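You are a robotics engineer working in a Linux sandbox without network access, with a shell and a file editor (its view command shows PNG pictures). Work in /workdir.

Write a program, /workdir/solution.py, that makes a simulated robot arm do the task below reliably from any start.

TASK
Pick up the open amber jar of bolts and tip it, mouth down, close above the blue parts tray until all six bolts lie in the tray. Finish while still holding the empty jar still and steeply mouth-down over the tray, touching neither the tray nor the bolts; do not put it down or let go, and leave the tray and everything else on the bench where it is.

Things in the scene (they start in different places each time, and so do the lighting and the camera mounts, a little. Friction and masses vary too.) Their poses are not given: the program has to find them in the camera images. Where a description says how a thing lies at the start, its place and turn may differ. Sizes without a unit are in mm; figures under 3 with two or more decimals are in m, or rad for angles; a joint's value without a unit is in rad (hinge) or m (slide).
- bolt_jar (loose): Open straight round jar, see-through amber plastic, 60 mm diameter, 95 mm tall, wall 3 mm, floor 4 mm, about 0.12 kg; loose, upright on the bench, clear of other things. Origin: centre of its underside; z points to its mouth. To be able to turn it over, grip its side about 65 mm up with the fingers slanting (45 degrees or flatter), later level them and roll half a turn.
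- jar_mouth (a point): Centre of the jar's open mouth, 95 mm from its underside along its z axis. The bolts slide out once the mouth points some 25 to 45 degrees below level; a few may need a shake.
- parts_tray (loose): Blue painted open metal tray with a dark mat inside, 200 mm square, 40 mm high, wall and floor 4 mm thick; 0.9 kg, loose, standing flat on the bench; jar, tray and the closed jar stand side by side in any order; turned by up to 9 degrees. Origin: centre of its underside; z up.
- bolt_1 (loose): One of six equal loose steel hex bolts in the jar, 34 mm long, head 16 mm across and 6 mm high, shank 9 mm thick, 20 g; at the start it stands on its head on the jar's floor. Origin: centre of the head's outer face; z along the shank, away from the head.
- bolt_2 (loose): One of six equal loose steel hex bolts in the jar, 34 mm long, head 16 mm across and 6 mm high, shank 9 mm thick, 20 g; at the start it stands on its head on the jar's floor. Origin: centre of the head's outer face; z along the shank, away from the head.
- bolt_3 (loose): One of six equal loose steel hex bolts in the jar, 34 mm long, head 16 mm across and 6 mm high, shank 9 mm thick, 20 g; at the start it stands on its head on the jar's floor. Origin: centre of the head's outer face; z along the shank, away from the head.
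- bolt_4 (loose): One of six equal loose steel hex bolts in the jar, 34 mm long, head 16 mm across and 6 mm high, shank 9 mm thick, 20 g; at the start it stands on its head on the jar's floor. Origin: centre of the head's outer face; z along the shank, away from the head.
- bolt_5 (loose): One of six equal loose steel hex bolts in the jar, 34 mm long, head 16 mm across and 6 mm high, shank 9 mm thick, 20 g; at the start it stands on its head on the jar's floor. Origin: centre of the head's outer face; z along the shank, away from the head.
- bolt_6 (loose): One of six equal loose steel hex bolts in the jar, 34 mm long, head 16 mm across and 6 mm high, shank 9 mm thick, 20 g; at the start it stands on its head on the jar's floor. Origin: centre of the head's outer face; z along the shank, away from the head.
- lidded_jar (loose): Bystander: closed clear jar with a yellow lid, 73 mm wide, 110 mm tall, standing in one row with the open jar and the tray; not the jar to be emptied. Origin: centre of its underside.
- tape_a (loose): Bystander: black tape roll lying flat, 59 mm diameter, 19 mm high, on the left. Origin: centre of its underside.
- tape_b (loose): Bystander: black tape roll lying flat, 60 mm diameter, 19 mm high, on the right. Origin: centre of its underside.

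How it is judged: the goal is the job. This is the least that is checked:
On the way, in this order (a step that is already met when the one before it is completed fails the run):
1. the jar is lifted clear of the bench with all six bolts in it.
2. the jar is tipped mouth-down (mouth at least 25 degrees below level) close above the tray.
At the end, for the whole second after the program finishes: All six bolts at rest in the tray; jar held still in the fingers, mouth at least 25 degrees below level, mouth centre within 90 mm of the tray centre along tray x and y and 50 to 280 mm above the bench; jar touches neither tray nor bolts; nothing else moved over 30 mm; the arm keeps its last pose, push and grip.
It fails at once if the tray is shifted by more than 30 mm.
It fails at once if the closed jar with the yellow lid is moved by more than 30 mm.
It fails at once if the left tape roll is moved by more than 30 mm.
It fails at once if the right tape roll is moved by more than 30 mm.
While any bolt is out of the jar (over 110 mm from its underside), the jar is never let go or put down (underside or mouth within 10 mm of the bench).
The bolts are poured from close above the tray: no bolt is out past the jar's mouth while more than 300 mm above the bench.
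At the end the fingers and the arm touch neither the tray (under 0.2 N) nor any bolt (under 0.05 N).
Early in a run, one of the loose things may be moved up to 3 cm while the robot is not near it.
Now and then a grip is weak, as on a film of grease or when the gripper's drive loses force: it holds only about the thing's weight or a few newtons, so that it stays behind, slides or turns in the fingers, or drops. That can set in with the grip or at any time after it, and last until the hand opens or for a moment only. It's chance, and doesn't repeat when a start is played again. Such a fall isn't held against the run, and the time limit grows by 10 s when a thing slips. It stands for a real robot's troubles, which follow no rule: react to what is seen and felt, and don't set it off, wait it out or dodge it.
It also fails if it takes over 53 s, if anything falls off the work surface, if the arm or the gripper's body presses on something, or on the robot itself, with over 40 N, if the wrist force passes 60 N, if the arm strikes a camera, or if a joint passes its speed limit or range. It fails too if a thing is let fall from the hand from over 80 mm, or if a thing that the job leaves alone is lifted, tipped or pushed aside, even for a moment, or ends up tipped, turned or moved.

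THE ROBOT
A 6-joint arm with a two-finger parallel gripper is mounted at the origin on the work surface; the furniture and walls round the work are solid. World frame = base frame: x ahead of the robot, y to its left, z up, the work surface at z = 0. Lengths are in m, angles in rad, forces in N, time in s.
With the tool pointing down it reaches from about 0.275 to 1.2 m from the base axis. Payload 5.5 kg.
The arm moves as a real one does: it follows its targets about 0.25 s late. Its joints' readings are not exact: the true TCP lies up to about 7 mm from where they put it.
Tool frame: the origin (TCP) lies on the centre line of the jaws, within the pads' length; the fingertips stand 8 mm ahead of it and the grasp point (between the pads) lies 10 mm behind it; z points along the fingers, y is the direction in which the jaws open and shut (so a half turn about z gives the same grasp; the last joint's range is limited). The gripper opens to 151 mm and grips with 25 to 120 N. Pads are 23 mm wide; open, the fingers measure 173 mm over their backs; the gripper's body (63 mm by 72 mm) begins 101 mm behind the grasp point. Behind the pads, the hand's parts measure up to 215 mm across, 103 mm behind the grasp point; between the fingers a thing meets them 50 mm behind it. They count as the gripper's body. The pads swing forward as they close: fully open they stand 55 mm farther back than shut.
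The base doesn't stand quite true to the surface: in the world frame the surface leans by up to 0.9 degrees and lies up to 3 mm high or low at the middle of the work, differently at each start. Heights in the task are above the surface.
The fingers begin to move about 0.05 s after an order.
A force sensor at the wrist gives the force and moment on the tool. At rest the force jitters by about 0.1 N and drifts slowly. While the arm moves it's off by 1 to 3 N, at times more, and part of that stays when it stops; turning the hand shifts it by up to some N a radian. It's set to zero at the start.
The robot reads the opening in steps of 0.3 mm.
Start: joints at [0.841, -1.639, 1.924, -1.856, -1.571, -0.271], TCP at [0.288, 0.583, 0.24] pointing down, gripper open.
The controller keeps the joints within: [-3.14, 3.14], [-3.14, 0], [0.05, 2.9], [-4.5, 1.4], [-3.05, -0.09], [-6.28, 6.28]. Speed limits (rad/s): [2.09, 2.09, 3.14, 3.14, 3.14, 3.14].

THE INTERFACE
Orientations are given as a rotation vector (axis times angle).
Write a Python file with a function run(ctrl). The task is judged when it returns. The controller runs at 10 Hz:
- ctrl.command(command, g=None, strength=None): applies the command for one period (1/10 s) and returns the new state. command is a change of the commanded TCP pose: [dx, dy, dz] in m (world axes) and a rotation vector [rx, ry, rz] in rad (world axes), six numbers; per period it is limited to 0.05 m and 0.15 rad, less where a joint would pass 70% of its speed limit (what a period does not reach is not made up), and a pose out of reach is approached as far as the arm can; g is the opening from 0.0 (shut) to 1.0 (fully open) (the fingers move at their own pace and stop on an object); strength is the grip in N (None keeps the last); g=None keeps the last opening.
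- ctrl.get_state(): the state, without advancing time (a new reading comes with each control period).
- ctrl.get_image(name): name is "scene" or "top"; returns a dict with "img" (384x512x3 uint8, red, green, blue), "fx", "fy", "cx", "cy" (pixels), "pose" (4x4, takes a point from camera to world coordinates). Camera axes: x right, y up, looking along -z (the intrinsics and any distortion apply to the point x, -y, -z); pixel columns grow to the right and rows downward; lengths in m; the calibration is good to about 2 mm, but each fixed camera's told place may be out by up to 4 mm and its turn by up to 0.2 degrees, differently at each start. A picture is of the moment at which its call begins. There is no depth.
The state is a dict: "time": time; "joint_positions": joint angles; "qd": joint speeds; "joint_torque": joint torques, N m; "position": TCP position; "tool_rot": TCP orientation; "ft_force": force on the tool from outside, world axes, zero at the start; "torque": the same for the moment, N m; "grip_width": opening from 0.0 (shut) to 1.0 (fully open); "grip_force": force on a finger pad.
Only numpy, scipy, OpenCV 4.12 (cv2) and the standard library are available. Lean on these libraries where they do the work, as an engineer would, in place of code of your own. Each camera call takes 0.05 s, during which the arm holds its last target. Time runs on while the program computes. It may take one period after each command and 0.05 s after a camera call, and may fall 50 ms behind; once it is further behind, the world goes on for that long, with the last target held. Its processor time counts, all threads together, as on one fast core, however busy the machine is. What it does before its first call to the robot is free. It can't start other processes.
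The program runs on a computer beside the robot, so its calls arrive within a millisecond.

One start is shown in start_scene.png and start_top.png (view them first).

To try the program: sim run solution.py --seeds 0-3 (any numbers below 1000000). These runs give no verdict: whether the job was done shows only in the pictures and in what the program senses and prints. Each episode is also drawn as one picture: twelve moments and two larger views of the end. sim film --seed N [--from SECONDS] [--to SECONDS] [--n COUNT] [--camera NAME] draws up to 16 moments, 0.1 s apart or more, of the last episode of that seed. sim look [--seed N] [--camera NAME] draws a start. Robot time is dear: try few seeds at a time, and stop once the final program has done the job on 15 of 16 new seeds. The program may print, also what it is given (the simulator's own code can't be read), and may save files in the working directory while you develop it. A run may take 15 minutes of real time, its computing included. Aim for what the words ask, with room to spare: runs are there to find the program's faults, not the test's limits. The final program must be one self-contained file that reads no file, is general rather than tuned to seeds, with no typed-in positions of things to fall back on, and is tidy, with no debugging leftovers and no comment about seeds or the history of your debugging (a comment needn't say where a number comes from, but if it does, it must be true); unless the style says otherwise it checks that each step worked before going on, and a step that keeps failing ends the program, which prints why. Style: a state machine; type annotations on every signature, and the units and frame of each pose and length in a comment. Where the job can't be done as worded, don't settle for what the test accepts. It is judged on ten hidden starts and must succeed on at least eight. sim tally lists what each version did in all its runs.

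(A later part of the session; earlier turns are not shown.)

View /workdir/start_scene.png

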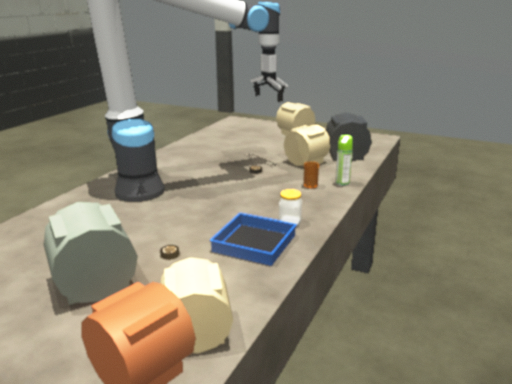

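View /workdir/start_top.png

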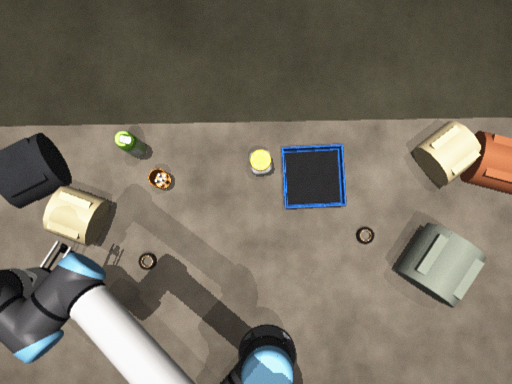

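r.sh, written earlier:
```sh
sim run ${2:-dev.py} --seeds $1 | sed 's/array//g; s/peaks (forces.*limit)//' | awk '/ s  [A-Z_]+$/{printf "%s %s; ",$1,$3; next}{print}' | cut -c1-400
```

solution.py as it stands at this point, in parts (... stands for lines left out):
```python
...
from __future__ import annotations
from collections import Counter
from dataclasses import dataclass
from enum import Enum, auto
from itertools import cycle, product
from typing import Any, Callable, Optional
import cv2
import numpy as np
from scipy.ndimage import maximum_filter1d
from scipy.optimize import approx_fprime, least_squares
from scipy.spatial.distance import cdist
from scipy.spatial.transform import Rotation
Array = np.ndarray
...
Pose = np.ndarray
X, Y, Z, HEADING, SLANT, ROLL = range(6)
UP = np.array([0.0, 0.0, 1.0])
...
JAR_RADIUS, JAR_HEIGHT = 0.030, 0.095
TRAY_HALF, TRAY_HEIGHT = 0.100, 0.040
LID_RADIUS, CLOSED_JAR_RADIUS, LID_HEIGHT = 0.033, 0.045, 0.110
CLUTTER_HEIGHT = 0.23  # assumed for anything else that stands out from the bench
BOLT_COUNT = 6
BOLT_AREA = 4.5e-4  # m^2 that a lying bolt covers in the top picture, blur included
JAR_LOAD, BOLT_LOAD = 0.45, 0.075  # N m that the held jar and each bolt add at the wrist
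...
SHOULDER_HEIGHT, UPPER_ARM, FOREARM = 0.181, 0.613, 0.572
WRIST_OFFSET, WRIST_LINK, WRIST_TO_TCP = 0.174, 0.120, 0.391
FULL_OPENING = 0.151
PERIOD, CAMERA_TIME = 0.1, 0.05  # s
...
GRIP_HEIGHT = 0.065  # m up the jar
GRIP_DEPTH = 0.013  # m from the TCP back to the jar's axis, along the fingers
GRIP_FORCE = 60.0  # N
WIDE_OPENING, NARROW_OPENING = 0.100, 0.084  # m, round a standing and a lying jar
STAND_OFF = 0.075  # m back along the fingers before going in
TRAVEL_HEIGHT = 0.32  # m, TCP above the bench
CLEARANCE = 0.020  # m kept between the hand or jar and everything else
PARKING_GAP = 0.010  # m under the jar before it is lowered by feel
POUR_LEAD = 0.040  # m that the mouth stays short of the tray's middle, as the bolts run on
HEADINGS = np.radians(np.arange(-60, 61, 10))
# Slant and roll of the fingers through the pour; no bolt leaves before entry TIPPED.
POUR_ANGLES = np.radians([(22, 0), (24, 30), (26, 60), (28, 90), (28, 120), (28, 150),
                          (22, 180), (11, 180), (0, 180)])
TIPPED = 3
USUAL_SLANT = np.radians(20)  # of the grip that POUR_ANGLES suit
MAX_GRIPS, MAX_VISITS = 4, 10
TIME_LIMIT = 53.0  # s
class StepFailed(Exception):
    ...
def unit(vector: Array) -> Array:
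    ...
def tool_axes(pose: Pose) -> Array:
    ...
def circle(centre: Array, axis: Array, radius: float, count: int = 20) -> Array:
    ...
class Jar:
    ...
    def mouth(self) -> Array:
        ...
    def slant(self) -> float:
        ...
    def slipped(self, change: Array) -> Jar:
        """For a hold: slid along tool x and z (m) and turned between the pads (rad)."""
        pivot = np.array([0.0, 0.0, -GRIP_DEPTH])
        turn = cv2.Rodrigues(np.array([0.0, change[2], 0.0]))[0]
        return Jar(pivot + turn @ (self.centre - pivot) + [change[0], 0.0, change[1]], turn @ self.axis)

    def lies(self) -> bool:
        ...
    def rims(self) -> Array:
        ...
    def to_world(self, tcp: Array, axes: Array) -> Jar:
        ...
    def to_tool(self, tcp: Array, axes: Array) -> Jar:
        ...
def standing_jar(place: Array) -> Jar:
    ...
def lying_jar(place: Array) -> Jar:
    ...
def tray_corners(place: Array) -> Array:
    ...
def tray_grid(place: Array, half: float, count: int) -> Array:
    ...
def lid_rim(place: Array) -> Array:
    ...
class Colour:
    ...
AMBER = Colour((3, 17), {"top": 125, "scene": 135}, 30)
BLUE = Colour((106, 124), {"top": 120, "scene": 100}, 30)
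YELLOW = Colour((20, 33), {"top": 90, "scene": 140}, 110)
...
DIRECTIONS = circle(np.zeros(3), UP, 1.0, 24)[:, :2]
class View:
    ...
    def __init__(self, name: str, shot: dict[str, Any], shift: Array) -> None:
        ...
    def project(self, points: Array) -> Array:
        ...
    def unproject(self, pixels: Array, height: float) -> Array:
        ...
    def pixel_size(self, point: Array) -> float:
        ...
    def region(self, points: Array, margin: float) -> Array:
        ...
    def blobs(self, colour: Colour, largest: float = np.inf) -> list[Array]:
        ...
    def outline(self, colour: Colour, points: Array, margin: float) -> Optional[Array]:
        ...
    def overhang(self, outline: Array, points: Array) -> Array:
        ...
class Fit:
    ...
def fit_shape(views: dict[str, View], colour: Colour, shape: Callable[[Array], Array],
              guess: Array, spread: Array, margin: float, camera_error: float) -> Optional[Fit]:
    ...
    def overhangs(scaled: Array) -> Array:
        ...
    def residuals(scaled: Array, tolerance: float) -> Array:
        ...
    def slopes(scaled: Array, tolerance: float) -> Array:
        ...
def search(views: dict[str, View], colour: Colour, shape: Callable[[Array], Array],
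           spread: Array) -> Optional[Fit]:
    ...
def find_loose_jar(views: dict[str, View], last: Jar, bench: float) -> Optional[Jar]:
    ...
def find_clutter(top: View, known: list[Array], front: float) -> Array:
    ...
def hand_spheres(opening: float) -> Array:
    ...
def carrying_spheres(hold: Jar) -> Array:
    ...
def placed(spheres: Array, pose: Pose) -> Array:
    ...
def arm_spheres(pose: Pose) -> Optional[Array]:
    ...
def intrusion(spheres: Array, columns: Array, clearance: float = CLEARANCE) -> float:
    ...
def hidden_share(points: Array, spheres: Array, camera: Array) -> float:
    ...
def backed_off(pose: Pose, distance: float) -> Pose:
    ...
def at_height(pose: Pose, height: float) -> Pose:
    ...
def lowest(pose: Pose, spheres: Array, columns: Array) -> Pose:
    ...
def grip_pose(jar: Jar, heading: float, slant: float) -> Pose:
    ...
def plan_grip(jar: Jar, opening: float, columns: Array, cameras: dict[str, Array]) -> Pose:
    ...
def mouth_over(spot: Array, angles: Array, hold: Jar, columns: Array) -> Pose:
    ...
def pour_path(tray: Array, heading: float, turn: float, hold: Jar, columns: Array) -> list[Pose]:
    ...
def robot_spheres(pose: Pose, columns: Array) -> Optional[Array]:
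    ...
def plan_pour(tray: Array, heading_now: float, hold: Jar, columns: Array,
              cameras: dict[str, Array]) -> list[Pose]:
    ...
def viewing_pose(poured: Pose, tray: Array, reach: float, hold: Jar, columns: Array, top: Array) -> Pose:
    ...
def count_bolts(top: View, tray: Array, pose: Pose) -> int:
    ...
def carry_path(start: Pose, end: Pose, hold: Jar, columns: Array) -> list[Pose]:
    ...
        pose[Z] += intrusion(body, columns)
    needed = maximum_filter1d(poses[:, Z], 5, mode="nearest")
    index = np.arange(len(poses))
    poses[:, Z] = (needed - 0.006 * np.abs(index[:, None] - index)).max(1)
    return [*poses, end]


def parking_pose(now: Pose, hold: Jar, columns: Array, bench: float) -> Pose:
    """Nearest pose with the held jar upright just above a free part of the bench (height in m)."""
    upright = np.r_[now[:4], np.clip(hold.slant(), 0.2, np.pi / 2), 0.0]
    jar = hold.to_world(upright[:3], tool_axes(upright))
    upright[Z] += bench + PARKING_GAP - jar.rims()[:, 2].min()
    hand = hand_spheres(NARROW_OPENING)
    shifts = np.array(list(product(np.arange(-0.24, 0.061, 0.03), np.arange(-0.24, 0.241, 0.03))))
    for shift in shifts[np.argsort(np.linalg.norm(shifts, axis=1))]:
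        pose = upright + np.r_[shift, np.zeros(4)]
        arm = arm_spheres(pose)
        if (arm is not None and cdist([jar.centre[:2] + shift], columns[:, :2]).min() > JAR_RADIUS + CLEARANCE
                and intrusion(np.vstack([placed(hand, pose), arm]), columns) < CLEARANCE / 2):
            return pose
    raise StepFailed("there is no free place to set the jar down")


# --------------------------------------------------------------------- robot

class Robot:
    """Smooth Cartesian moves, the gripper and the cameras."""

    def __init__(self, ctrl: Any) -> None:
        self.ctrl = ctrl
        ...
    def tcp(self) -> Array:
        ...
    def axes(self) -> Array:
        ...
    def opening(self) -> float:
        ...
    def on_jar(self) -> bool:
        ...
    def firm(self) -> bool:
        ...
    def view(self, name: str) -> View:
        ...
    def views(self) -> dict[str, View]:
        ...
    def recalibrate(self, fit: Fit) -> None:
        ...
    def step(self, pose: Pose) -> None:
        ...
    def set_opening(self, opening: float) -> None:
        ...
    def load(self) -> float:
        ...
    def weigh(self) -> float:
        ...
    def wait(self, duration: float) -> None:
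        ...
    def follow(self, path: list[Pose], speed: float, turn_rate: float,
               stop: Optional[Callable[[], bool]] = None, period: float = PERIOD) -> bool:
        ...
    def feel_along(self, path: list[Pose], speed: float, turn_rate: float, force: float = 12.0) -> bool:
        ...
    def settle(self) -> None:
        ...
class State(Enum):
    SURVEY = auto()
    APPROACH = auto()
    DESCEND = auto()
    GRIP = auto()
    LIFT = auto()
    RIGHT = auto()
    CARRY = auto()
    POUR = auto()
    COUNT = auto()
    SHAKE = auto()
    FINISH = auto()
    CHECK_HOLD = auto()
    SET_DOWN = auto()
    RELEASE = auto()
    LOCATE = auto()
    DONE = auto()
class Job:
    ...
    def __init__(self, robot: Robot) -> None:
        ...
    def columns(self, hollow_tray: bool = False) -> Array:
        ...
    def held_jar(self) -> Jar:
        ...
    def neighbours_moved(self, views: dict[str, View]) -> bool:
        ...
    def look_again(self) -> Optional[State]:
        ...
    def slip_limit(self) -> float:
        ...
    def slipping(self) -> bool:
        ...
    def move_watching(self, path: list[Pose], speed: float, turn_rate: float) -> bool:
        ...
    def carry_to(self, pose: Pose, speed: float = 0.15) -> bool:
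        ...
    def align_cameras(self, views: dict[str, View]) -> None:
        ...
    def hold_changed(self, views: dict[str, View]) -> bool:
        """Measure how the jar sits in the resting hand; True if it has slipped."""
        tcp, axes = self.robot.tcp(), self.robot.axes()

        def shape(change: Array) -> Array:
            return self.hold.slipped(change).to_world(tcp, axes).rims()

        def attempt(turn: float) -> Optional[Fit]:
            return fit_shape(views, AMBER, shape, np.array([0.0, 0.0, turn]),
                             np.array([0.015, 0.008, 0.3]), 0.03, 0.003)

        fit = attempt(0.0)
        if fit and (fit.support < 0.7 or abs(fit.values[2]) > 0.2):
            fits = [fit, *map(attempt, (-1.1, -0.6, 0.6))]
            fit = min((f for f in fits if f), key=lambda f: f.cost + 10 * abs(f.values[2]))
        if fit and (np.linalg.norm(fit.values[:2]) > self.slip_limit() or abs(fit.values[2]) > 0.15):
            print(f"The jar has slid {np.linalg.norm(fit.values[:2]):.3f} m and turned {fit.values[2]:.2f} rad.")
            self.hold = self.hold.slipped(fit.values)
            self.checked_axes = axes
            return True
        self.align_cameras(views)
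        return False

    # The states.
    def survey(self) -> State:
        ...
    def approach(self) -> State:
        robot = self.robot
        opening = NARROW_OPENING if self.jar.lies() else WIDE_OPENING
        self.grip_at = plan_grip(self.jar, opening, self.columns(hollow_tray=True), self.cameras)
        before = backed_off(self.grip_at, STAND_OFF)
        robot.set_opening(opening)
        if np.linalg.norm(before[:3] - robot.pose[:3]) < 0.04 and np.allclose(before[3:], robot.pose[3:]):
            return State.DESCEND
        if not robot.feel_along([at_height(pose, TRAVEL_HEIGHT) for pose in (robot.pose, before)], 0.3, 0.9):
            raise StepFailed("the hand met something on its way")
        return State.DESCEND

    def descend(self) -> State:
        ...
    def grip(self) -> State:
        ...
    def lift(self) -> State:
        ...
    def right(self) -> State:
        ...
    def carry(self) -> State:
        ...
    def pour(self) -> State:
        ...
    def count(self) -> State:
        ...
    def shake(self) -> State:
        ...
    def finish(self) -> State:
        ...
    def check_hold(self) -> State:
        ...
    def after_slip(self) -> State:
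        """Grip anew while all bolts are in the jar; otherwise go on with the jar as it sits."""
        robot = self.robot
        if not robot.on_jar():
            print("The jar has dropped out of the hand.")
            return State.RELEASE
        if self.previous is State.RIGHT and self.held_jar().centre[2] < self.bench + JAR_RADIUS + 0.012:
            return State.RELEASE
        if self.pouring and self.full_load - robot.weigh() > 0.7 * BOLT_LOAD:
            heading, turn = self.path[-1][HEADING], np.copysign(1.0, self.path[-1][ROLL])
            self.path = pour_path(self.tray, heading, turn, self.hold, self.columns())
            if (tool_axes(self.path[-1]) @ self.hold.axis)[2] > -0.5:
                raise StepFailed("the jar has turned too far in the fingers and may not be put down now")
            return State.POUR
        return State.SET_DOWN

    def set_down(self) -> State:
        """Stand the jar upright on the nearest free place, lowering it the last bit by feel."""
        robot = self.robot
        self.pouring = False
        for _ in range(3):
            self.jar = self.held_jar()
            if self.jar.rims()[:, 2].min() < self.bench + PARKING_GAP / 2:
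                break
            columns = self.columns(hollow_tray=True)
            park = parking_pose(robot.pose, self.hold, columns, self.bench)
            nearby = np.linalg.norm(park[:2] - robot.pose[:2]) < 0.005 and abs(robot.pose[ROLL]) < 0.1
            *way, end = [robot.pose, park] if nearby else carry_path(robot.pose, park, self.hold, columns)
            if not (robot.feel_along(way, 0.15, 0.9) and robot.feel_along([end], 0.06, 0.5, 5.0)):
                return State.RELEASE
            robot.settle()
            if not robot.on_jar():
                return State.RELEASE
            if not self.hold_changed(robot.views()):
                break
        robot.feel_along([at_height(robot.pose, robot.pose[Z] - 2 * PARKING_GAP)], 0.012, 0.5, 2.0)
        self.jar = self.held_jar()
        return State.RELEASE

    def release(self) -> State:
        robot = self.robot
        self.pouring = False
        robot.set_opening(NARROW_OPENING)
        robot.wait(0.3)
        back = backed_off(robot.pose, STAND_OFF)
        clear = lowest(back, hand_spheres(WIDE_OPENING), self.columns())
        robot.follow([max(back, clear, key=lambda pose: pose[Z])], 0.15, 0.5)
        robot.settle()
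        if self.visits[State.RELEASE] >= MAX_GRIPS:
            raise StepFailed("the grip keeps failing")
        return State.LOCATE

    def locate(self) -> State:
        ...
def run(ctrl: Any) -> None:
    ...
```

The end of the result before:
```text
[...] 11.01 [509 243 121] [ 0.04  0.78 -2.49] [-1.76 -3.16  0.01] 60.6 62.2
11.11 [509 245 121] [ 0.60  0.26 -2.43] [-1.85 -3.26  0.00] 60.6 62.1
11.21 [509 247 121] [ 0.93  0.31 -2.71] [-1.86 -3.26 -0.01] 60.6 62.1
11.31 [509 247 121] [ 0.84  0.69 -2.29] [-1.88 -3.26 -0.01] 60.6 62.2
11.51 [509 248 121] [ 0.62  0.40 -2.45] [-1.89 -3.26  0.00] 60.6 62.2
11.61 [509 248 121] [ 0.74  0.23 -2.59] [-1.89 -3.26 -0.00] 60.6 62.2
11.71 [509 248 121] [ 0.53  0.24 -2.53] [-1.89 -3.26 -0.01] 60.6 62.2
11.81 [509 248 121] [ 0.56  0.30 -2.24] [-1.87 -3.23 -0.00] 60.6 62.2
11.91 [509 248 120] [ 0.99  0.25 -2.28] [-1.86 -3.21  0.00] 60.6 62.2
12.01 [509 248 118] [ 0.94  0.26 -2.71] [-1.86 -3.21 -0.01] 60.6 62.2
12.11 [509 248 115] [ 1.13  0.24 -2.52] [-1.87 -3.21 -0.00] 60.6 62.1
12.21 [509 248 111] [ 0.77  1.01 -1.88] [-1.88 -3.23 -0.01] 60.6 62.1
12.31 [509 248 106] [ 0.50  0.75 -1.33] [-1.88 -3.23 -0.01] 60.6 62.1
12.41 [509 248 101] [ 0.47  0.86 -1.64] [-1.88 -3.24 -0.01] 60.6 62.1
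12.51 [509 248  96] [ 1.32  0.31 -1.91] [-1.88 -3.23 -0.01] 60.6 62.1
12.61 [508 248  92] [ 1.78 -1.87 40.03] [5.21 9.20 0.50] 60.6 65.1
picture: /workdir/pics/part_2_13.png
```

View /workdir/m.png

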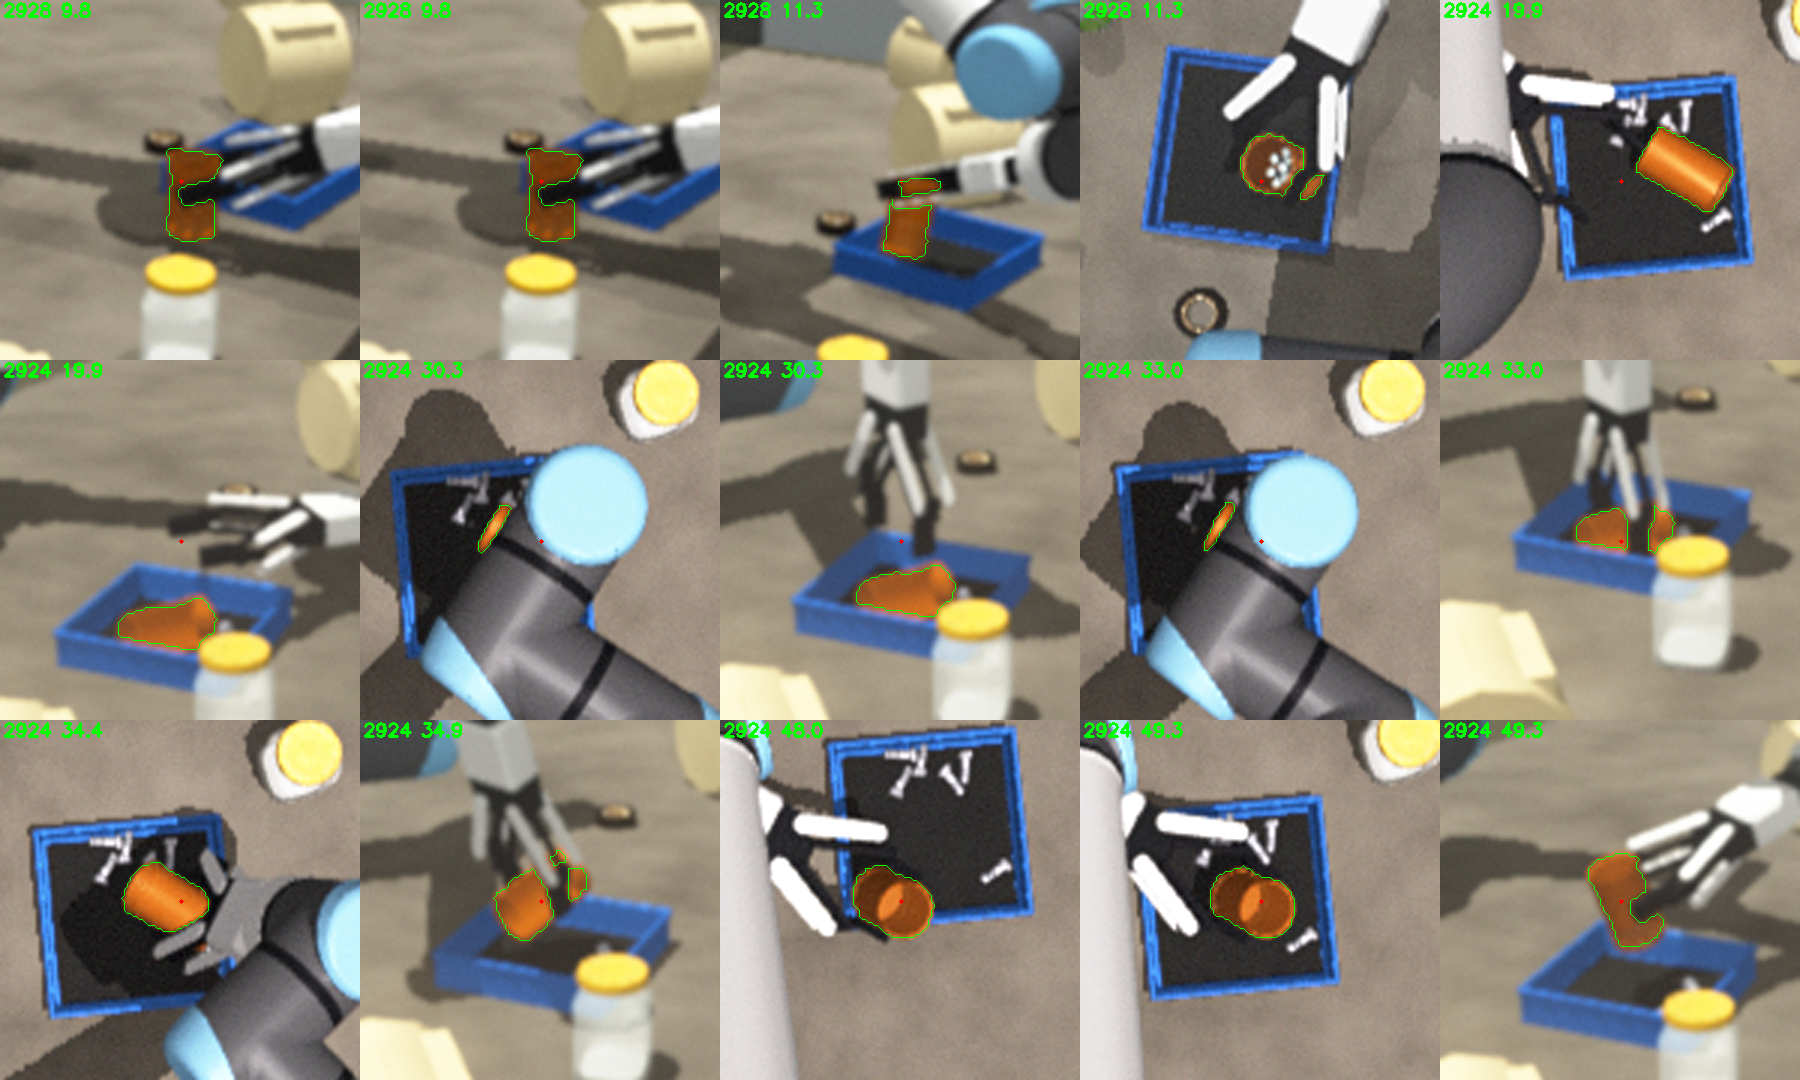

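```bash
cd /workdir; python3 - <<'E'
s=open('solution.py').read()
def rep(a,b):
    global s
    assert a in s,a
    s=s.replace(a,b,1)
def cut(a,b,new):
    global s
    i=s.index(a); j=s.index(b,i); s=s[:i]+new+s[j:]
cut('        """For a hold: slid','    def lies','''        """For a hold: slid by `change[:3]` (m) and turned about tool y, then z, by `change[3:]` (rad)."""
        pivot = np.array([0.0, 0.0, -GRIP_DEPTH])
        turn = cv2.Rodrigues(change[4] * UP)[0] @ cv2.Rodrigues(np.array([0.0, change[3], 0.0]))[0]
        return Jar(pivot + turn @ (self.centre - pivot) + change[:3], turn @ self.axis)

''')
cut("        def attempt(","            self.hold = self.hold.slipped",'''        def attempt(turn: float) -> Optional[Fit]:
            return fit_shape(views, AMBER, shape, np.array([0.0, 0.0, 0.0, turn, 0.0]),
                             np.array([0.015, 0.002, 0.008, 0.3, 0.05]), 0.03, 0.003)

        fit = attempt(0.0)
        if fit and (fit.support < 0.7 or abs(fit.values[3]) > 0.2):
            fits = [fit, *map(attempt, (-1.1, -0.6, 0.6))]
            fit = min((f for f in fits if f), key=lambda f: f.cost + 10 * abs(f.values[3]))
        slid, turned = map(np.linalg.norm, np.split(fit.values, [3])) if fit else (0.0, 0.0)
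        if slid > self.slip_limit() or turned > 0.17:
            print(f"The jar has slid {slid:.3f} m and turned {turned:.2f} rad in the fingers.")
''')
cut("def parking_pose","# --------------------------------------------------------------------- robot",'''def parking_pose(now: Pose, hold: Jar, columns: Array, bench: float) -> Pose:
    """Nearest pose with the held jar standing on a free part of the bench (its height in m)."""
    upright = np.r_[now[:4], np.clip(hold.slant(), 0.2, np.pi / 2), 0.0]
    jar = hold.to_world(upright[:3], tool_axes(upright))
    upright[Z] += bench - jar.rims()[:, 2].min()
    hand = hand_spheres(NARROW_OPENING)
    shifts = np.array(list(product(np.arange(-8, 3), np.arange(-8, 9)))) * 0.03
    for shift in shifts[np.argsort(np.linalg.norm(shifts, axis=1))]:
        pose = upright + np.r_[shift, np.zeros(4)]
        room = cdist([jar.centre[:2] + shift], columns[:, :2]).min() - JAR_RADIUS
        arm = arm_spheres(pose) if room > 0.03 else None
        if arm is not None and intrusion(np.vstack([placed(hand, pose), arm]), columns, 0.003) < 0.0:
            return pose
    raise StepFailed("there is no free place to set the jar down")


''')
cut("    def set_down","    def release",'''    def set_down(self) -> State:
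        """Bring the jar upright above the nearest free place and lower it by feel."""
        robot = self.robot
        for _ in range(3):
            self.jar = self.held_jar()
            if self.jar.axis[2] > 0.95 and self.jar.rims()[:, 2].min() < self.bench + 0.033:
                break
            park = parking_pose(robot.pose, self.hold, self.columns(hollow_tray=True), self.bench)
            above = lowest(park, carrying_spheres(self.hold), self.columns())
            if not robot.feel_along(carry_path(robot.pose, above, self.hold, self.columns()), 0.12, 0.9):
                raise StepFailed("the jar met something on its way to be set down")
            robot.settle()
            if not robot.on_jar():
                return State.RELEASE
            if not self.hold_changed(robot.views()):
                break
        gap = max(0.0, self.held_jar().rims()[:, 2].min() - self.bench)
        robot.feel_along([at_height(robot.pose, robot.pose[Z] - gap - 0.008)], 0.018, 0.5, 4.0)
        self.jar = self.held_jar()
        return State.RELEASE

''')
rep("PARKING_GAP = 0.010  # m under the jar before it is lowered by feel\n","")
rep('''        if self.pouring and self.full_load - robot.weigh() > 0.7 * BOLT_LOAD:
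''','''        if self.pouring and (self.full_load - robot.weigh() > 0.7 * BOLT_LOAD
                             or count_bolts(robot.view("top"), self.tray, robot.pose) > 0):
''')
rep("(robot.pose, before)], 0.3, 0.9)","(robot.pose, before)], 0.3, 1.1)")
open('solution.py','w').write(s)
E
sh r.sh 13 i_drop.py; cat solution.py
```

```text
seed 13: ran (35.78 s, 0.33 s of it while the program computed)
  : {'wrist_N': 24.38, 'joint_speed': 0.3}
  printed:
0.0 SURVEY; 0.0 APPROACH; 2.9 DESCEND; 4.7 GRIP; 7.6 LIFT; 8.9 CARRY;     INJECT 10.2
10.7 CHECK_HOLD;     The jar has slid 0.027 m and turned 0.20 rad in the fingers.
11.4 SET_DOWN; 13.5 RELEASE; 15.2 LOCATE; 15.2 APPROACH; 16.9 DESCEND; 18.7 GRIP; 21.6 LIFT; 22.9 CARRY; 24.5 POUR; 30.7 COUNT;     The jar is lighter by 5.4 nominal bolts; 6 are seen in the tray.
32.5 FINISH;     Done: the mouth points 70 degrees down.
    /workdir/data/run_20022_3037.pkl
seed 13 drawn, picture: /workdir/pics/film_33_13.png
1 run
"""Pour the bolts from the amber jar into the blue tray.

The hand comes from the free outer side of the bench, grips the jar's side with
nearly flat fingers, rolls half a turn low over the tray and levels the fingers.

Lengths are in m, angles in rad, forces in N and times in s. Points are in the
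world (base) frame unless a comment names the tool frame or pixels.
"""
from __future__ import annotations

from collections import Counter
from dataclasses import dataclass
from enum import Enum, auto
from itertools import cycle, product
from typing import Any, Callable, Optional

import cv2
import numpy as np
from scipy.ndimage import maximum_filter1d
from scipy.optimize import approx_fprime, least_squares
from scipy.spatial.distance import cdist
from scipy.spatial.transform import Rotation

Array = np.ndarray
# Hand pose: TCP x, y, z (m, world), then heading (world azimuth from the TCP to
# the wrist), slant of the fingers below level and roll about them (rad).
Pose = np.ndarray
X, Y, Z, HEADING, SLANT, ROLL = range(6)
UP = np.array([0.0, 0.0, 1.0])

# The things: sizes in m.
JAR_RADIUS, JAR_HEIGHT = 0.030, 0.095
TRAY_HALF, TRAY_HEIGHT = 0.100, 0.040
LID_RADIUS, CLOSED_JAR_RADIUS, LID_HEIGHT = 0.033, 0.045, 0.110
CLUTTER_HEIGHT = 0.23  # assumed for anything else that stands out from the bench
BOLT_COUNT = 6
BOLT_AREA = 4.5e-4  # m^2 that a lying bolt covers in the top picture, blur included
JAR_LOAD, BOLT_LOAD = 0.45, 0.075  # N m that the held jar and each bolt add at the wrist

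# The robot: link lengths and offsets in m.
SHOULDER_HEIGHT, UPPER_ARM, FOREARM = 0.181, 0.613, 0.572
WRIST_OFFSET, WRIST_LINK, WRIST_TO_TCP = 0.174, 0.120, 0.391
FULL_OPENING = 0.151
PERIOD, CAMERA_TIME = 0.1, 0.05  # s

# The job.
GRIP_HEIGHT = 0.065  # m up the jar
GRIP_DEPTH = 0.013  # m from the TCP back to the jar's axis, along the fingers
GRIP_FORCE = 60.0  # N
WIDE_OPENING, NARROW_OPENING = 0.100, 0.084  # m, round a standing and a lying jar
STAND_OFF = 0.075  # m back along the fingers before going in
TRAVEL_HEIGHT = 0.32  # m, TCP above the bench
CLEARANCE = 0.020  # m kept between the hand or jar and everything else
POUR_LEAD = 0.040  # m that the mouth stays short of the tray's middle, as the bolts run on
HEADINGS = np.radians(np.arange(-60, 61, 10))
# Slant and roll of the fingers through the pour; no bolt leaves before entry TIPPED.
POUR_ANGLES = np.radians([(22, 0), (24, 30), (26, 60), (28, 90), (28, 120), (28, 150),
                          (22, 180), (11, 180), (0, 180)])
TIPPED = 3
USUAL_SLANT = np.radians(20)  # of the grip that POUR_ANGLES suit
MAX_GRIPS, MAX_VISITS = 4, 10
TIME_LIMIT = 53.0  # s


class StepFailed(Exception):
    """A step failed for good; the message says why."""


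# ------------------------------------------------------------------ geometry

def unit(vector: Array) -> Array:
    return vector / np.linalg.norm(vector)


def tool_axes(pose: Pose) -> Array:
    """Rotation matrix from the tool frame to the world."""
    turn = Rotation.from_euler("ZYZ", [pose[HEADING], 1.5 * np.pi - pose[SLANT], np.pi + pose[ROLL]])
    return turn.as_matrix()


def circle(centre: Array, axis: Array, radius: float, count: int = 20) -> Array:
    """Points round `axis`, in the frame and unit of `centre`."""
    first = unit(np.cross(axis, np.eye(3)[np.argmin(np.abs(axis))]))
    angle = np.linspace(0.0, 2 * np.pi, count, endpoint=False)[:, None]
    return centre + radius * (np.cos(angle) * first + np.sin(angle) * np.cross(axis, first))


@dataclass(frozen=True)
class Jar:
    """The jar's pose, in the world or (as a hold) in the tool frame."""
    centre: Array  # m, halfway up the axis
    axis: Array  # unit vector towards the mouth

    def mouth(self) -> Array:
        return self.centre + self.axis * JAR_HEIGHT / 2

    def slant(self) -> float:
        """For a hold: the fingers' slant (rad) at which the jar is upright."""
        return float(np.arctan2(-self.axis[2], -self.axis[0]))

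    def slipped(self, change: Array) -> Jar:
        """For a hold: slid by `change[:3]` (m) and turned about tool y, then z, by `change[3:]` (rad)."""
        pivot = np.array([0.0, 0.0, -GRIP_DEPTH])
        turn = cv2.Rodrigues(change[4] * UP)[0] @ cv2.Rodrigues(np.array([0.0, change[3], 0.0]))[0]
        return Jar(pivot + turn @ (self.centre - pivot) + change[:3], turn @ self.axis)

    def lies(self) -> bool:
        return bool(abs(self.axis[2]) < 0.5)

    def rims(self) -> Array:
        middle = circle(self.centre, self.axis, JAR_RADIUS)
        return np.vstack([middle + side * self.axis * JAR_HEIGHT / 2 for side in (-1, 1)])

    def to_world(self, tcp: Array, axes: Array) -> Jar:
        return Jar(tcp + axes @ self.centre, axes @ self.axis)

    def to_tool(self, tcp: Array, axes: Array) -> Jar:
        return Jar(axes.T @ (self.centre - tcp), axes.T @ self.axis)


def standing_jar(place: Array) -> Jar:
    """The upright jar with its underside at `place` (x, y, z in m)."""
    return Jar(place + UP * JAR_HEIGHT / 2, UP)


def lying_jar(place: Array) -> Jar:
    """The jar on its side with its centre at `place` (x, y, z in m, then yaw in rad)."""
    return Jar(place[:3], np.array([np.cos(place[3]), np.sin(place[3]), 0.0]))


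def tray_corners(place: Array) -> Array:
    """Top four, then bottom four corners of the tray at `place` (x, y in m, yaw in rad)."""
    angle = place[2] + np.pi / 4 + np.pi / 2 * np.arange(4)
    flat = place[:2] + TRAY_HALF * np.sqrt(2) * np.c_[np.cos(angle), np.sin(angle)]
    return np.vstack([np.c_[flat, np.full(4, height)] for height in (TRAY_HEIGHT, 0.0)])


def tray_grid(place: Array, half: float, count: int) -> Array:
    """A square grid of points, `half` (m) to each side, on the floor of the tray at `place`."""
    steps = np.array(list(product(np.linspace(-half, half, count), repeat=2)))
    return np.r_[place[:2], 0.004] + Rotation.from_euler("z", place[2]).apply(np.c_[steps, 0 * steps[:, 0]])


def lid_rim(place: Array) -> Array:
    """Edge points of the closed jar's lid at `place` (x, y in m)."""
    top = circle(np.r_[place, LID_HEIGHT], UP, LID_RADIUS)
    return np.vstack([top, top - 0.012 * UP])


# -------------------------------------------------------------------- vision

@dataclass(frozen=True)
class Colour:
    """Bounds on OpenCV's hue, saturation and value scales."""
    hue: tuple[int, int]
    least_saturation: dict[str, int]  # by camera: glare pales what the top camera sees
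    least_value: int


AMBER = Colour((3, 17), {"top": 125, "scene": 135}, 30)
BLUE = Colour((106, 124), {"top": 120, "scene": 100}, 30)
YELLOW = Colour((20, 33), {"top": 90, "scene": 140}, 110)
# Image directions along which outlines are compared.
DIRECTIONS = circle(np.zeros(3), UP, 1.0, 24)[:, :2]


class View:
    """One calibrated picture. `shift` (pixels) corrects the camera's told pose."""

    def __init__(self, name: str, shot: dict[str, Any], shift: Array) -> None:
        self.name = name
        self.rgb = shot["img"]
        self.hsv = cv2.cvtColor(self.rgb, cv2.COLOR_RGB2HSV)
        self.origin = shot["pose"][:3, 3]  # m, world
        self.axes = shot["pose"][:3, :3] * [1, -1, -1]  # x right, y down, z ahead
        self.focal = np.array([shot["fx"], shot["fy"]])
        self.principal = np.array([shot["cx"], shot["cy"]]) + shift

    def project(self, points: Array) -> Array:
        """World points (m) to pixels."""
        local = (points - self.origin) @ self.axes
        return self.principal + self.focal * local[:, :2] / local[:, 2:]

    def unproject(self, pixels: Array, height: float) -> Array:
        """Pixels to world points (m) at the given height."""
        rays = np.c_[(pixels - self.principal) / self.focal, np.ones(len(pixels))] @ self.axes.T
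        return self.origin + rays * (height - self.origin[2]) / rays[:, 2:]

    def pixel_size(self, point: Array) -> float:
        """Metres per pixel at a world point."""
        return float((point - self.origin) @ self.axes[:, 2] / self.focal[0])

    def region(self, points: Array, margin: float) -> Array:
        """Mask of the outline of world points, grown by `margin` (m)."""
        hull = cv2.convexHull(np.round(self.project(points)).astype(np.int32))
        mask = cv2.fillConvexPoly(np.zeros(self.hsv.shape[:2], np.uint8), hull, 255)
        grow = int(margin / self.pixel_size(points.mean(0)))
        return cv2.polylines(mask, [hull], True, 255, 2 * grow + 1)

    def blobs(self, colour: Colour, largest: float = np.inf) -> list[Array]:
        """Pixel lists of the patches of a colour up to `largest` pixels across."""
        mask = cv2.inRange(self.hsv, (colour.hue[0], colour.least_saturation[self.name], colour.least_value),
                           (colour.hue[1], 255, 255))
        mask = cv2.morphologyEx(mask, cv2.MORPH_CLOSE, np.ones((3, 3)))
        contours, _ = cv2.findContours(mask, cv2.RETR_EXTERNAL, cv2.CHAIN_APPROX_NONE)
        return [c[:, 0] for c in contours
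                if cv2.contourArea(c) >= 6 and max(cv2.boundingRect(c)[2:]) <= largest]

    def outline(self, colour: Colour, points: Array, margin: float) -> Optional[Array]:
        """Extent (pixels) along DIRECTIONS of the colour seen within `margin` (m) of a shape."""
        near = self.region(points, margin)
        largest = (2 * np.linalg.norm(points - points.mean(0), axis=1).max() + 0.03) \
            / self.pixel_size(points.mean(0))
        parts = [b for b in self.blobs(colour, largest) if near[b[:, 1], b[:, 0]].any()]
        return (np.vstack(parts) @ DIRECTIONS.T).max(0) + 0.2 if parts else None

    def overhang(self, outline: Array, points: Array) -> Array:
        """How far (m) a seen outline stands out beyond a shape, along DIRECTIONS."""
        expected = (self.project(points) @ DIRECTIONS.T).max(0)
        return (outline - expected) * self.pixel_size(points.mean(0))


@dataclass(frozen=True)
class Fit:
    values: Array  # the shape's parameters
    shifts: dict[str, Array]  # pixels, each camera's remaining offset
    support: float  # share of the outline that matches, in the better view
    stray: float  # m by which the colour still stands out beyond the shape
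    cost: float


def fit_shape(views: dict[str, View], colour: Colour, shape: Callable[[Array], Array],
              guess: Array, spread: Array, margin: float, camera_error: float) -> Optional[Fit]:
    """Fit a convex shape to the outlines of a colour within `margin` (m) of the guess.

    `spread` is the guess's uncertainty and `camera_error` (m) that of each view.
    An outline that falls short of the shape costs little, as it may be hidden.
    """
    noise = 0.0015  # m
    outlines = {name: view.outline(colour, shape(guess), margin) for name, view in views.items()}
    seen = [name for name, outline in outlines.items() if outline is not None]
    if not seen:
        return None
    size = len(guess)

    def overhangs(scaled: Array) -> Array:
        points = shape(guess + spread * scaled[:size])
        offsets = camera_error * scaled[size:].reshape(-1, 2)
        return np.array([views[name].overhang(outlines[name], points) - DIRECTIONS @ offset
                         for name, offset in zip(seen, offsets)])

    def residuals(scaled: Array, tolerance: float) -> Array:
        gap = overhangs(scaled).ravel()
        short = -tolerance * np.sqrt(np.log1p((gap / tolerance) ** 2))
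        return np.r_[np.where(gap > 0, gap, short) / noise, scaled]

    def slopes(scaled: Array, tolerance: float) -> Array:
        return approx_fprime(scaled, residuals, 1e-3, tolerance)

    best = np.zeros(size + 2 * len(seen))
    for tolerance in (5 * noise, noise):
        best = least_squares(residuals, best, slopes, method="lm", args=(tolerance,),
                             xtol=1e-3, ftol=1e-3, max_nfev=15).x
    values = guess + spread * best[:size]
    centre = shape(values).mean(0)
    shifts = {name: camera_error * offset / views[name].pixel_size(centre)
              for name, offset in zip(seen, best[size:].reshape(-1, 2))}
    left = overhangs(best)
    support = float((np.abs(left) < 2.5 * noise).mean(1).max())
    return Fit(values, shifts, support, float(left.max()), float((residuals(best, noise) ** 2).sum()))


def search(views: dict[str, View], colour: Colour, shape: Callable[[Array], Array],
           spread: Array) -> Optional[Fit]:
    """Find a thing anywhere on the bench; the first two parameters of `shape` are its x and y."""
    top = views["top"]
    model = shape(np.zeros(len(spread)))
    fits = []
    for blob in top.blobs(colour):
        flat = top.unproject(blob, model[:, 2].mean())[:, :2]
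        centre, sides, _ = cv2.minAreaRect(flat.astype(np.float32))
        if 0.75 < min(sides) / np.ptp(model[:, 0]) < 1.3:
            guess = np.r_[centre, np.zeros(len(spread) - 2)]
            fits.append(fit_shape(views, colour, shape, guess, spread, 0.01, 0.004))
    return max((f for f in fits if f and f.support > 0.6), key=lambda f: f.support, default=None)


def find_loose_jar(views: dict[str, View], last: Jar, bench: float) -> Optional[Jar]:
    """The jar, standing or lying at height `bench` (m), near where it was `last` held."""
    place = np.r_[last.centre[:2], bench + 0.002]
    spread = np.array([0.08, 0.08, 0.003, 1.0])
    trials = [(standing_jar, place)]
    trials += [(lying_jar, np.r_[place + JAR_RADIUS * UP, yaw]) for yaw in np.radians([0, 60, 120])]
    found = []
    for model, guess in trials:
        fit = fit_shape(views, AMBER, lambda values: model(values).rims(), guess, spread[:len(guess)],
                        0.12, 0.003)
        if fit and fit.support > 0.5 and fit.stray < 0.007:
            found.append((fit.cost, model(fit.values)))
    if not found:
        return None
    jar = min(found, key=lambda option: option[0])[1]
    # Both ends look alike. A jar keeps its lean, and topples away from the end it lands on.
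    toppled = (jar.centre - last.centre) * [1, 1, 0] * last.axis[2] / (JAR_HEIGHT / 2)
    return Jar(jar.centre, jar.axis * np.copysign(1.0, jar.axis @ (last.axis + toppled)))


def find_clutter(top: View, known: list[Array], front: float) -> Array:
    """Columns (x, y, height in m) round bright or coloured things beyond x = `front` (m)."""
    hsv = cv2.blur(top.hsv, (3, 3))
    _, saturation, value = np.median(hsv[top.region(np.vstack(known), 0.05) > 0], axis=0)
< truncated lines 322-743 >
...12:
            print("The jar does not look as expected.")
            return State.LOCATE
        if fit and fit.support > 0.5:
            self.jar = Jar(self.jar.centre + fit.values, self.jar.axis)
            if np.linalg.norm(fit.values) > 0.008:
                print(f"The jar has moved by {np.linalg.norm(fit.values):.3f} m.")
                moved = True
        return State.APPROACH if moved else None

    # Keeping an eye on the jar in the hand.

    def slip_limit(self) -> float:
        """Apparent shift (m) of the held jar that counts as a slip; errors grow as the hand turns."""
        return 0.008 + 0.004 * Rotation.from_matrix(self.robot.axes() @ self.checked_axes.T).magnitude()

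    def slipping(self) -> bool:
        """Feel the grip and take one picture; True if the jar seems to have left its hold."""
        view = self.robot.view(next(self.camera_turns))
        rims = self.held_jar().rims()
        outline = view.outline(AMBER, rims, 0.01)
        astray = outline is not None and view.overhang(outline, rims).max() > self.slip_limit()
        if astray or not self.robot.on_jar():
            return True
        self.jar = self.held_jar()
        return not (self.pouring or self.robot.firm())

    def move_watching(self, path: list[Pose], speed: float, turn_rate: float) -> bool:
        return self.robot.follow(path, speed, turn_rate, self.slipping, PERIOD + CAMERA_TIME)

    def carry_to(self, pose: Pose, speed: float = 0.15) -> bool:
        """Take the jar to `pose` at `speed` (m/s), over anything in the way; False if it seems to slip."""
        return self.move_watching(carry_path(self.robot.pose, pose, self.hold, self.columns()), speed, 0.8)

    def align_cameras(self, views: dict[str, View]) -> None:
        """Shift the cameras so that they see the jar where the hold puts it."""
        rims = self.held_jar().rims()
        fit = fit_shape(views, AMBER, lambda _: rims, np.zeros(0), np.zeros(0), 0.015, 0.005)
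        if fit:
            self.robot.recalibrate(fit)
        self.checked_axes = self.robot.axes()

    def hold_changed(self, views: dict[str, View]) -> bool:
        """Measure how the jar sits in the resting hand; True if it has slipped."""
        tcp, axes = self.robot.tcp(), self.robot.axes()

        def shape(change: Array) -> Array:
            return self.hold.slipped(change).to_world(tcp, axes).rims()

        def attempt(turn: float) -> Optional[Fit]:
            return fit_shape(views, AMBER, shape, np.array([0.0, 0.0, 0.0, turn, 0.0]),
                             np.array([0.015, 0.002, 0.008, 0.3, 0.05]), 0.03, 0.003)

        fit = attempt(0.0)
        if fit and (fit.support < 0.7 or abs(fit.values[3]) > 0.2):
            fits = [fit, *map(attempt, (-1.1, -0.6, 0.6))]
            fit = min((f for f in fits if f), key=lambda f: f.cost + 10 * abs(f.values[3]))
        slid, turned = map(np.linalg.norm, np.split(fit.values, [3])) if fit else (0.0, 0.0)
        if slid > self.slip_limit() or turned > 0.17:
            print(f"The jar has slid {slid:.3f} m and turned {turned:.2f} rad in the fingers.")
            self.hold = self.hold.slipped(fit.values)
            self.checked_axes = axes
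            return True
        self.align_cameras(views)
        return False

    # The states.

    def survey(self) -> State:
        views = self.robot.views()
        jar = search(views, AMBER, lambda place: standing_jar(place).rims(), np.array([0.05, 0.05, 0.003]))
        tray = search(views, BLUE, tray_corners, np.array([0.05, 0.05, 0.3]))
        lid = search(views, YELLOW, lid_rim, np.array([0.05, 0.05]))
        if not (jar and tray and lid):
            print(f"Found the jar: {bool(jar)}, the tray: {bool(tray)}, the closed jar: {bool(lid)}.")
            self.robot.wait(0.3)
            return State.SURVEY
        self.robot.recalibrate(jar)
        self.jar, self.bench = standing_jar(jar.values), jar.values[2]
        self.tray, self.lid = tray.values, lid.values
        self.cameras = {name: view.origin for name, view in views.items()}
        closed_jar = np.vstack([lid_rim(self.lid), circle(np.r_[self.lid, 0.0], UP, CLOSED_JAR_RADIUS)])
        known = [self.jar.rims(), tray_corners(self.tray), closed_jar]
        self.clutter = find_clutter(views["top"], known, min(self.jar.centre[0], self.tray[0]) - 0.12)
        return State.APPROACH

    def approach(self) -> State:
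        robot = self.robot
        opening = NARROW_OPENING if self.jar.lies() else WIDE_OPENING
        self.grip_at = plan_grip(self.jar, opening, self.columns(hollow_tray=True), self.cameras)
        before = backed_off(self.grip_at, STAND_OFF)
        robot.set_opening(opening)
        if np.linalg.norm(before[:3] - robot.pose[:3]) < 0.04 and np.allclose(before[3:], robot.pose[3:]):
            return State.DESCEND
        if not robot.feel_along([at_height(pose, TRAVEL_HEIGHT) for pose in (robot.pose, before)], 0.3, 1.1):
            raise StepFailed("the hand met something on its way")
        return State.DESCEND

    def descend(self) -> State:
        robot = self.robot
        if back_to := self.look_again():
            return back_to
        if not robot.feel_along([backed_off(self.grip_at, STAND_OFF)], 0.25, 0.9):
            raise StepFailed("the hand met something on its way down")
        robot.settle()
        return State.GRIP

    def grip(self) -> State:
        robot = self.robot
        if back_to := self.look_again():
            return back_to
        if not self.jar.lies():
            self.hand_load = robot.weigh()
        grip = grip_pose(self.jar, self.grip_at[HEADING], self.grip_at[SLANT])
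        if not (robot.feel_along([backed_off(grip, STAND_OFF), backed_off(grip, 0.025)], 0.12, 0.5)
                and robot.feel_along([grip], 0.05, 0.5)):
            print("The hand met something on its way to the jar.")
            return State.RELEASE
        robot.settle()
        robot.set_opening(0.0)
        robot.wait(0.6)
        if not robot.firm():
            print("The fingers have no firm hold of the jar.")
            return State.RELEASE
        hold = self.jar.to_tool(robot.tcp(), robot.axes())
        self.hold = Jar(hold.centre * [1, 0, 1], unit(hold.axis * [1, 0, 1]))
        self.align_cameras(robot.views())
        return State.RIGHT if self.jar.lies() else State.LIFT

    def lift(self) -> State:
        """Raise the jar a little, and see and feel that it has come along."""
        robot = self.robot
        self.move_watching([at_height(robot.pose, robot.pose[Z] + 0.025)], 0.06, 0.5)
        robot.settle()
        load = robot.weigh()
        views = robot.views()
        if not robot.on_jar():
            return self.after_slip()
        if self.hold_changed(views) or load - self.hand_load < JAR_LOAD / 2 or not robot.firm():
            print("The jar did not come up firmly with the hand.")
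            return State.SET_DOWN
        self.full_load = max(self.full_load, load)
        self.neighbours_moved(views)
        if self.jar.axis[2] < 0.0:  # it had fallen on its mouth and is empty
            self.pouring = True
            self.path = [lowest(robot.pose, carrying_spheres(self.hold), self.columns())]
            return State.COUNT
        return State.CARRY

    def right(self) -> State:
        """Raise a fallen jar, mouth first, and swing the wrist back to the outer side."""
        robot = self.robot
        raised = robot.pose + [0.0, 0.0, 0.03, 0.0, -0.3, 0.0]
        swung = raised.copy()
        swung[HEADING] = np.clip(swung[HEADING], HEADINGS[0], HEADINGS[-1])
        swung = lowest(swung, carrying_spheres(self.hold), self.columns())
        if not (self.move_watching([raised], 0.06, 0.5) and self.carry_to(swung)):
            return State.CHECK_HOLD
        return State.CARRY

    def carry(self) -> State:
        robot = self.robot
        self.path = plan_pour(self.tray, robot.pose[HEADING], self.hold, self.columns(), self.cameras)
        if not self.carry_to(self.path[0], 0.2):
            return State.CHECK_HOLD
        robot.settle()
        views = robot.views()
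        if not robot.on_jar() or self.hold_changed(views):
            return self.after_slip()
        return State.CARRY if self.neighbours_moved(views) else State.POUR

    def pour(self) -> State:
        robot = self.robot
        if not self.pouring and not self.move_watching(self.path[1:TIPPED + 1], 0.1, 0.9):
            return State.CHECK_HOLD
        self.pouring = True
        ahead = [pose for pose in self.path if abs(pose[ROLL]) >= abs(robot.pose[ROLL]) - 1e-6]
        lead_in = carry_path(robot.pose, ahead[0], self.hold, self.columns())
        if not self.move_watching(lead_in + ahead[1:], 0.1, 0.6):
            return State.CHECK_HOLD
        robot.settle()
        return State.COUNT

    def count(self) -> State:
        """Weigh what has left the jar, then move aside and count the bolts in the tray."""
        robot = self.robot
        poured = (self.full_load - robot.weigh()) / BOLT_LOAD
        light = poured > BOLT_COUNT - 1.5  # bolts differ in weight, so this is only a rough sign
        shaken = self.visits[State.SHAKE] > 0
        if light:
            reach = 0.14 if shaken else 0.065  # m; the mouth leaves the tray only after a shake
            aside = viewing_pose(self.path[-1], self.tray, reach, self.hold, self.columns(), self.cameras["top"])
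            if not self.carry_to(aside):
                return State.CHECK_HOLD
            robot.settle()
        self.bolts_seen = count_bolts(robot.view("top"), self.tray, robot.pose)
        print(f"The jar is lighter by {poured:.1f} nominal bolts; {self.bolts_seen} are seen in the tray.")
        out_of_time = robot.state["time"] > TIME_LIMIT - 12.0
        if (light and (self.bolts_seen >= BOLT_COUNT or shaken)) or out_of_time:
            return State.FINISH
        return State.SHAKE

    def shake(self) -> State:
        robot = self.robot
        rest = self.path[-1]
        if not self.carry_to(rest):
            return State.CHECK_HOLD
        for rise in (0.025, 0.025, 0.0, 0.0) * 4:
            if robot.firm():
                robot.step(at_height(rest, rest[Z] + rise))
        robot.settle()
        return State.COUNT

    def finish(self) -> State:
        robot = self.robot
        end = mouth_over(self.tray[:2], self.path[-1][3:], self.hold, self.columns())
        if not self.carry_to(at_height(end, end[Z] + 0.015)):
            return State.CHECK_HOLD
        robot.settle()
        if not robot.on_jar() or self.hold_changed(robot.views()):
            return self.after_slip()
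        if self.bolts_seen < BOLT_COUNT:
            raise StepFailed(f"only {self.bolts_seen} bolts can be made out in the tray")
        print(f"Done: the mouth points {np.degrees(np.arcsin(-self.held_jar().axis[2])):.0f} degrees down.")
        return State.DONE

    def check_hold(self) -> State:
        """Stop and find out whether the jar has really slipped."""
        robot = self.robot
        robot.settle()
        if not robot.on_jar() or self.hold_changed(robot.views()) or not (self.pouring or robot.firm()):
            return self.after_slip()
        return State.CARRY if self.previous is State.POUR and not self.pouring else self.previous

    def after_slip(self) -> State:
        """Grip anew while all bolts are in the jar; otherwise go on with the jar as it sits."""
        robot = self.robot
        if not robot.on_jar():
            print("The jar has dropped out of the hand.")
            return State.RELEASE
        if self.previous is State.RIGHT and self.held_jar().centre[2] < self.bench + JAR_RADIUS + 0.012:
            return State.RELEASE
        if self.pouring and (self.full_load - robot.weigh() > 0.7 * BOLT_LOAD
                             or count_bolts(robot.view("top"), self.tray, robot.pose) > 0):
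            heading, turn = self.path[-1][HEADING], np.copysign(1.0, self.path[-1][ROLL])
            self.path = pour_path(self.tray, heading, turn, self.hold, self.columns())
            if (tool_axes(self.path[-1]) @ self.hold.axis)[2] > -0.5:
                raise StepFailed("the jar has turned too far in the fingers and may not be put down now")
            return State.POUR
        return State.SET_DOWN

    def set_down(self) -> State:
        """Bring the jar upright above the nearest free place and lower it by feel."""
        robot = self.robot
        for _ in range(3):
            self.jar = self.held_jar()
            if self.jar.axis[2] > 0.95 and self.jar.rims()[:, 2].min() < self.bench + 0.033:
                break
            park = parking_pose(robot.pose, self.hold, self.columns(hollow_tray=True), self.bench)
            above = lowest(park, carrying_spheres(self.hold), self.columns())
            if not robot.feel_along(carry_path(robot.pose, above, self.hold, self.columns()), 0.12, 0.9):
                raise StepFailed("the jar met something on its way to be set down")
            robot.settle()
            if not robot.on_jar():
                return State.RELEASE
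            if not self.hold_changed(robot.views()):
                break
        gap = max(0.0, self.held_jar().rims()[:, 2].min() - self.bench)
        robot.feel_along([at_height(robot.pose, robot.pose[Z] - gap - 0.008)], 0.018, 0.5, 4.0)
        self.jar = self.held_jar()
        return State.RELEASE

    def release(self) -> State:
        robot = self.robot
        self.pouring = False
        robot.set_opening(NARROW_OPENING)
        robot.wait(0.3)
        back = backed_off(robot.pose, STAND_OFF)
        clear = lowest(back, hand_spheres(WIDE_OPENING), self.columns())
        robot.follow([max(back, clear, key=lambda pose: pose[Z])], 0.15, 0.5)
        robot.settle()
        if self.visits[State.RELEASE] >= MAX_GRIPS:
            raise StepFailed("the grip keeps failing")
        return State.LOCATE

    def locate(self) -> State:
        """Find the jar after it has left the hand, moving the arm out of the way if need be."""
        robot = self.robot
        for heading in np.radians([45, -45, 0]):
            jar = find_loose_jar(robot.views(), self.jar, self.bench)
            if jar:
                self.jar = jar
                return State.APPROACH
            raised = at_height(robot.pose, TRAVEL_HEIGHT)
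            robot.follow([raised, np.r_[raised[:3], heading, np.pi / 4, 0.0]], 0.3, 0.9)
            robot.settle()
        raise StepFailed("the jar is not found standing or lying free")


def run(ctrl: Any) -> None:
    job = Job(Robot(ctrl))
    state = State.SURVEY
    try:
        while state is not State.DONE:
            print(f"{job.robot.state['time']:5.1f} s  {state.name}")
            job.visits[state] += 1
            if job.visits[state] > MAX_VISITS:
                raise StepFailed("this step keeps failing")
            state, job.previous = getattr(job, state.name.lower())(), state
    except StepFailed as reason:
        print(f"Stopped in {state.name}: {reason}.")
```

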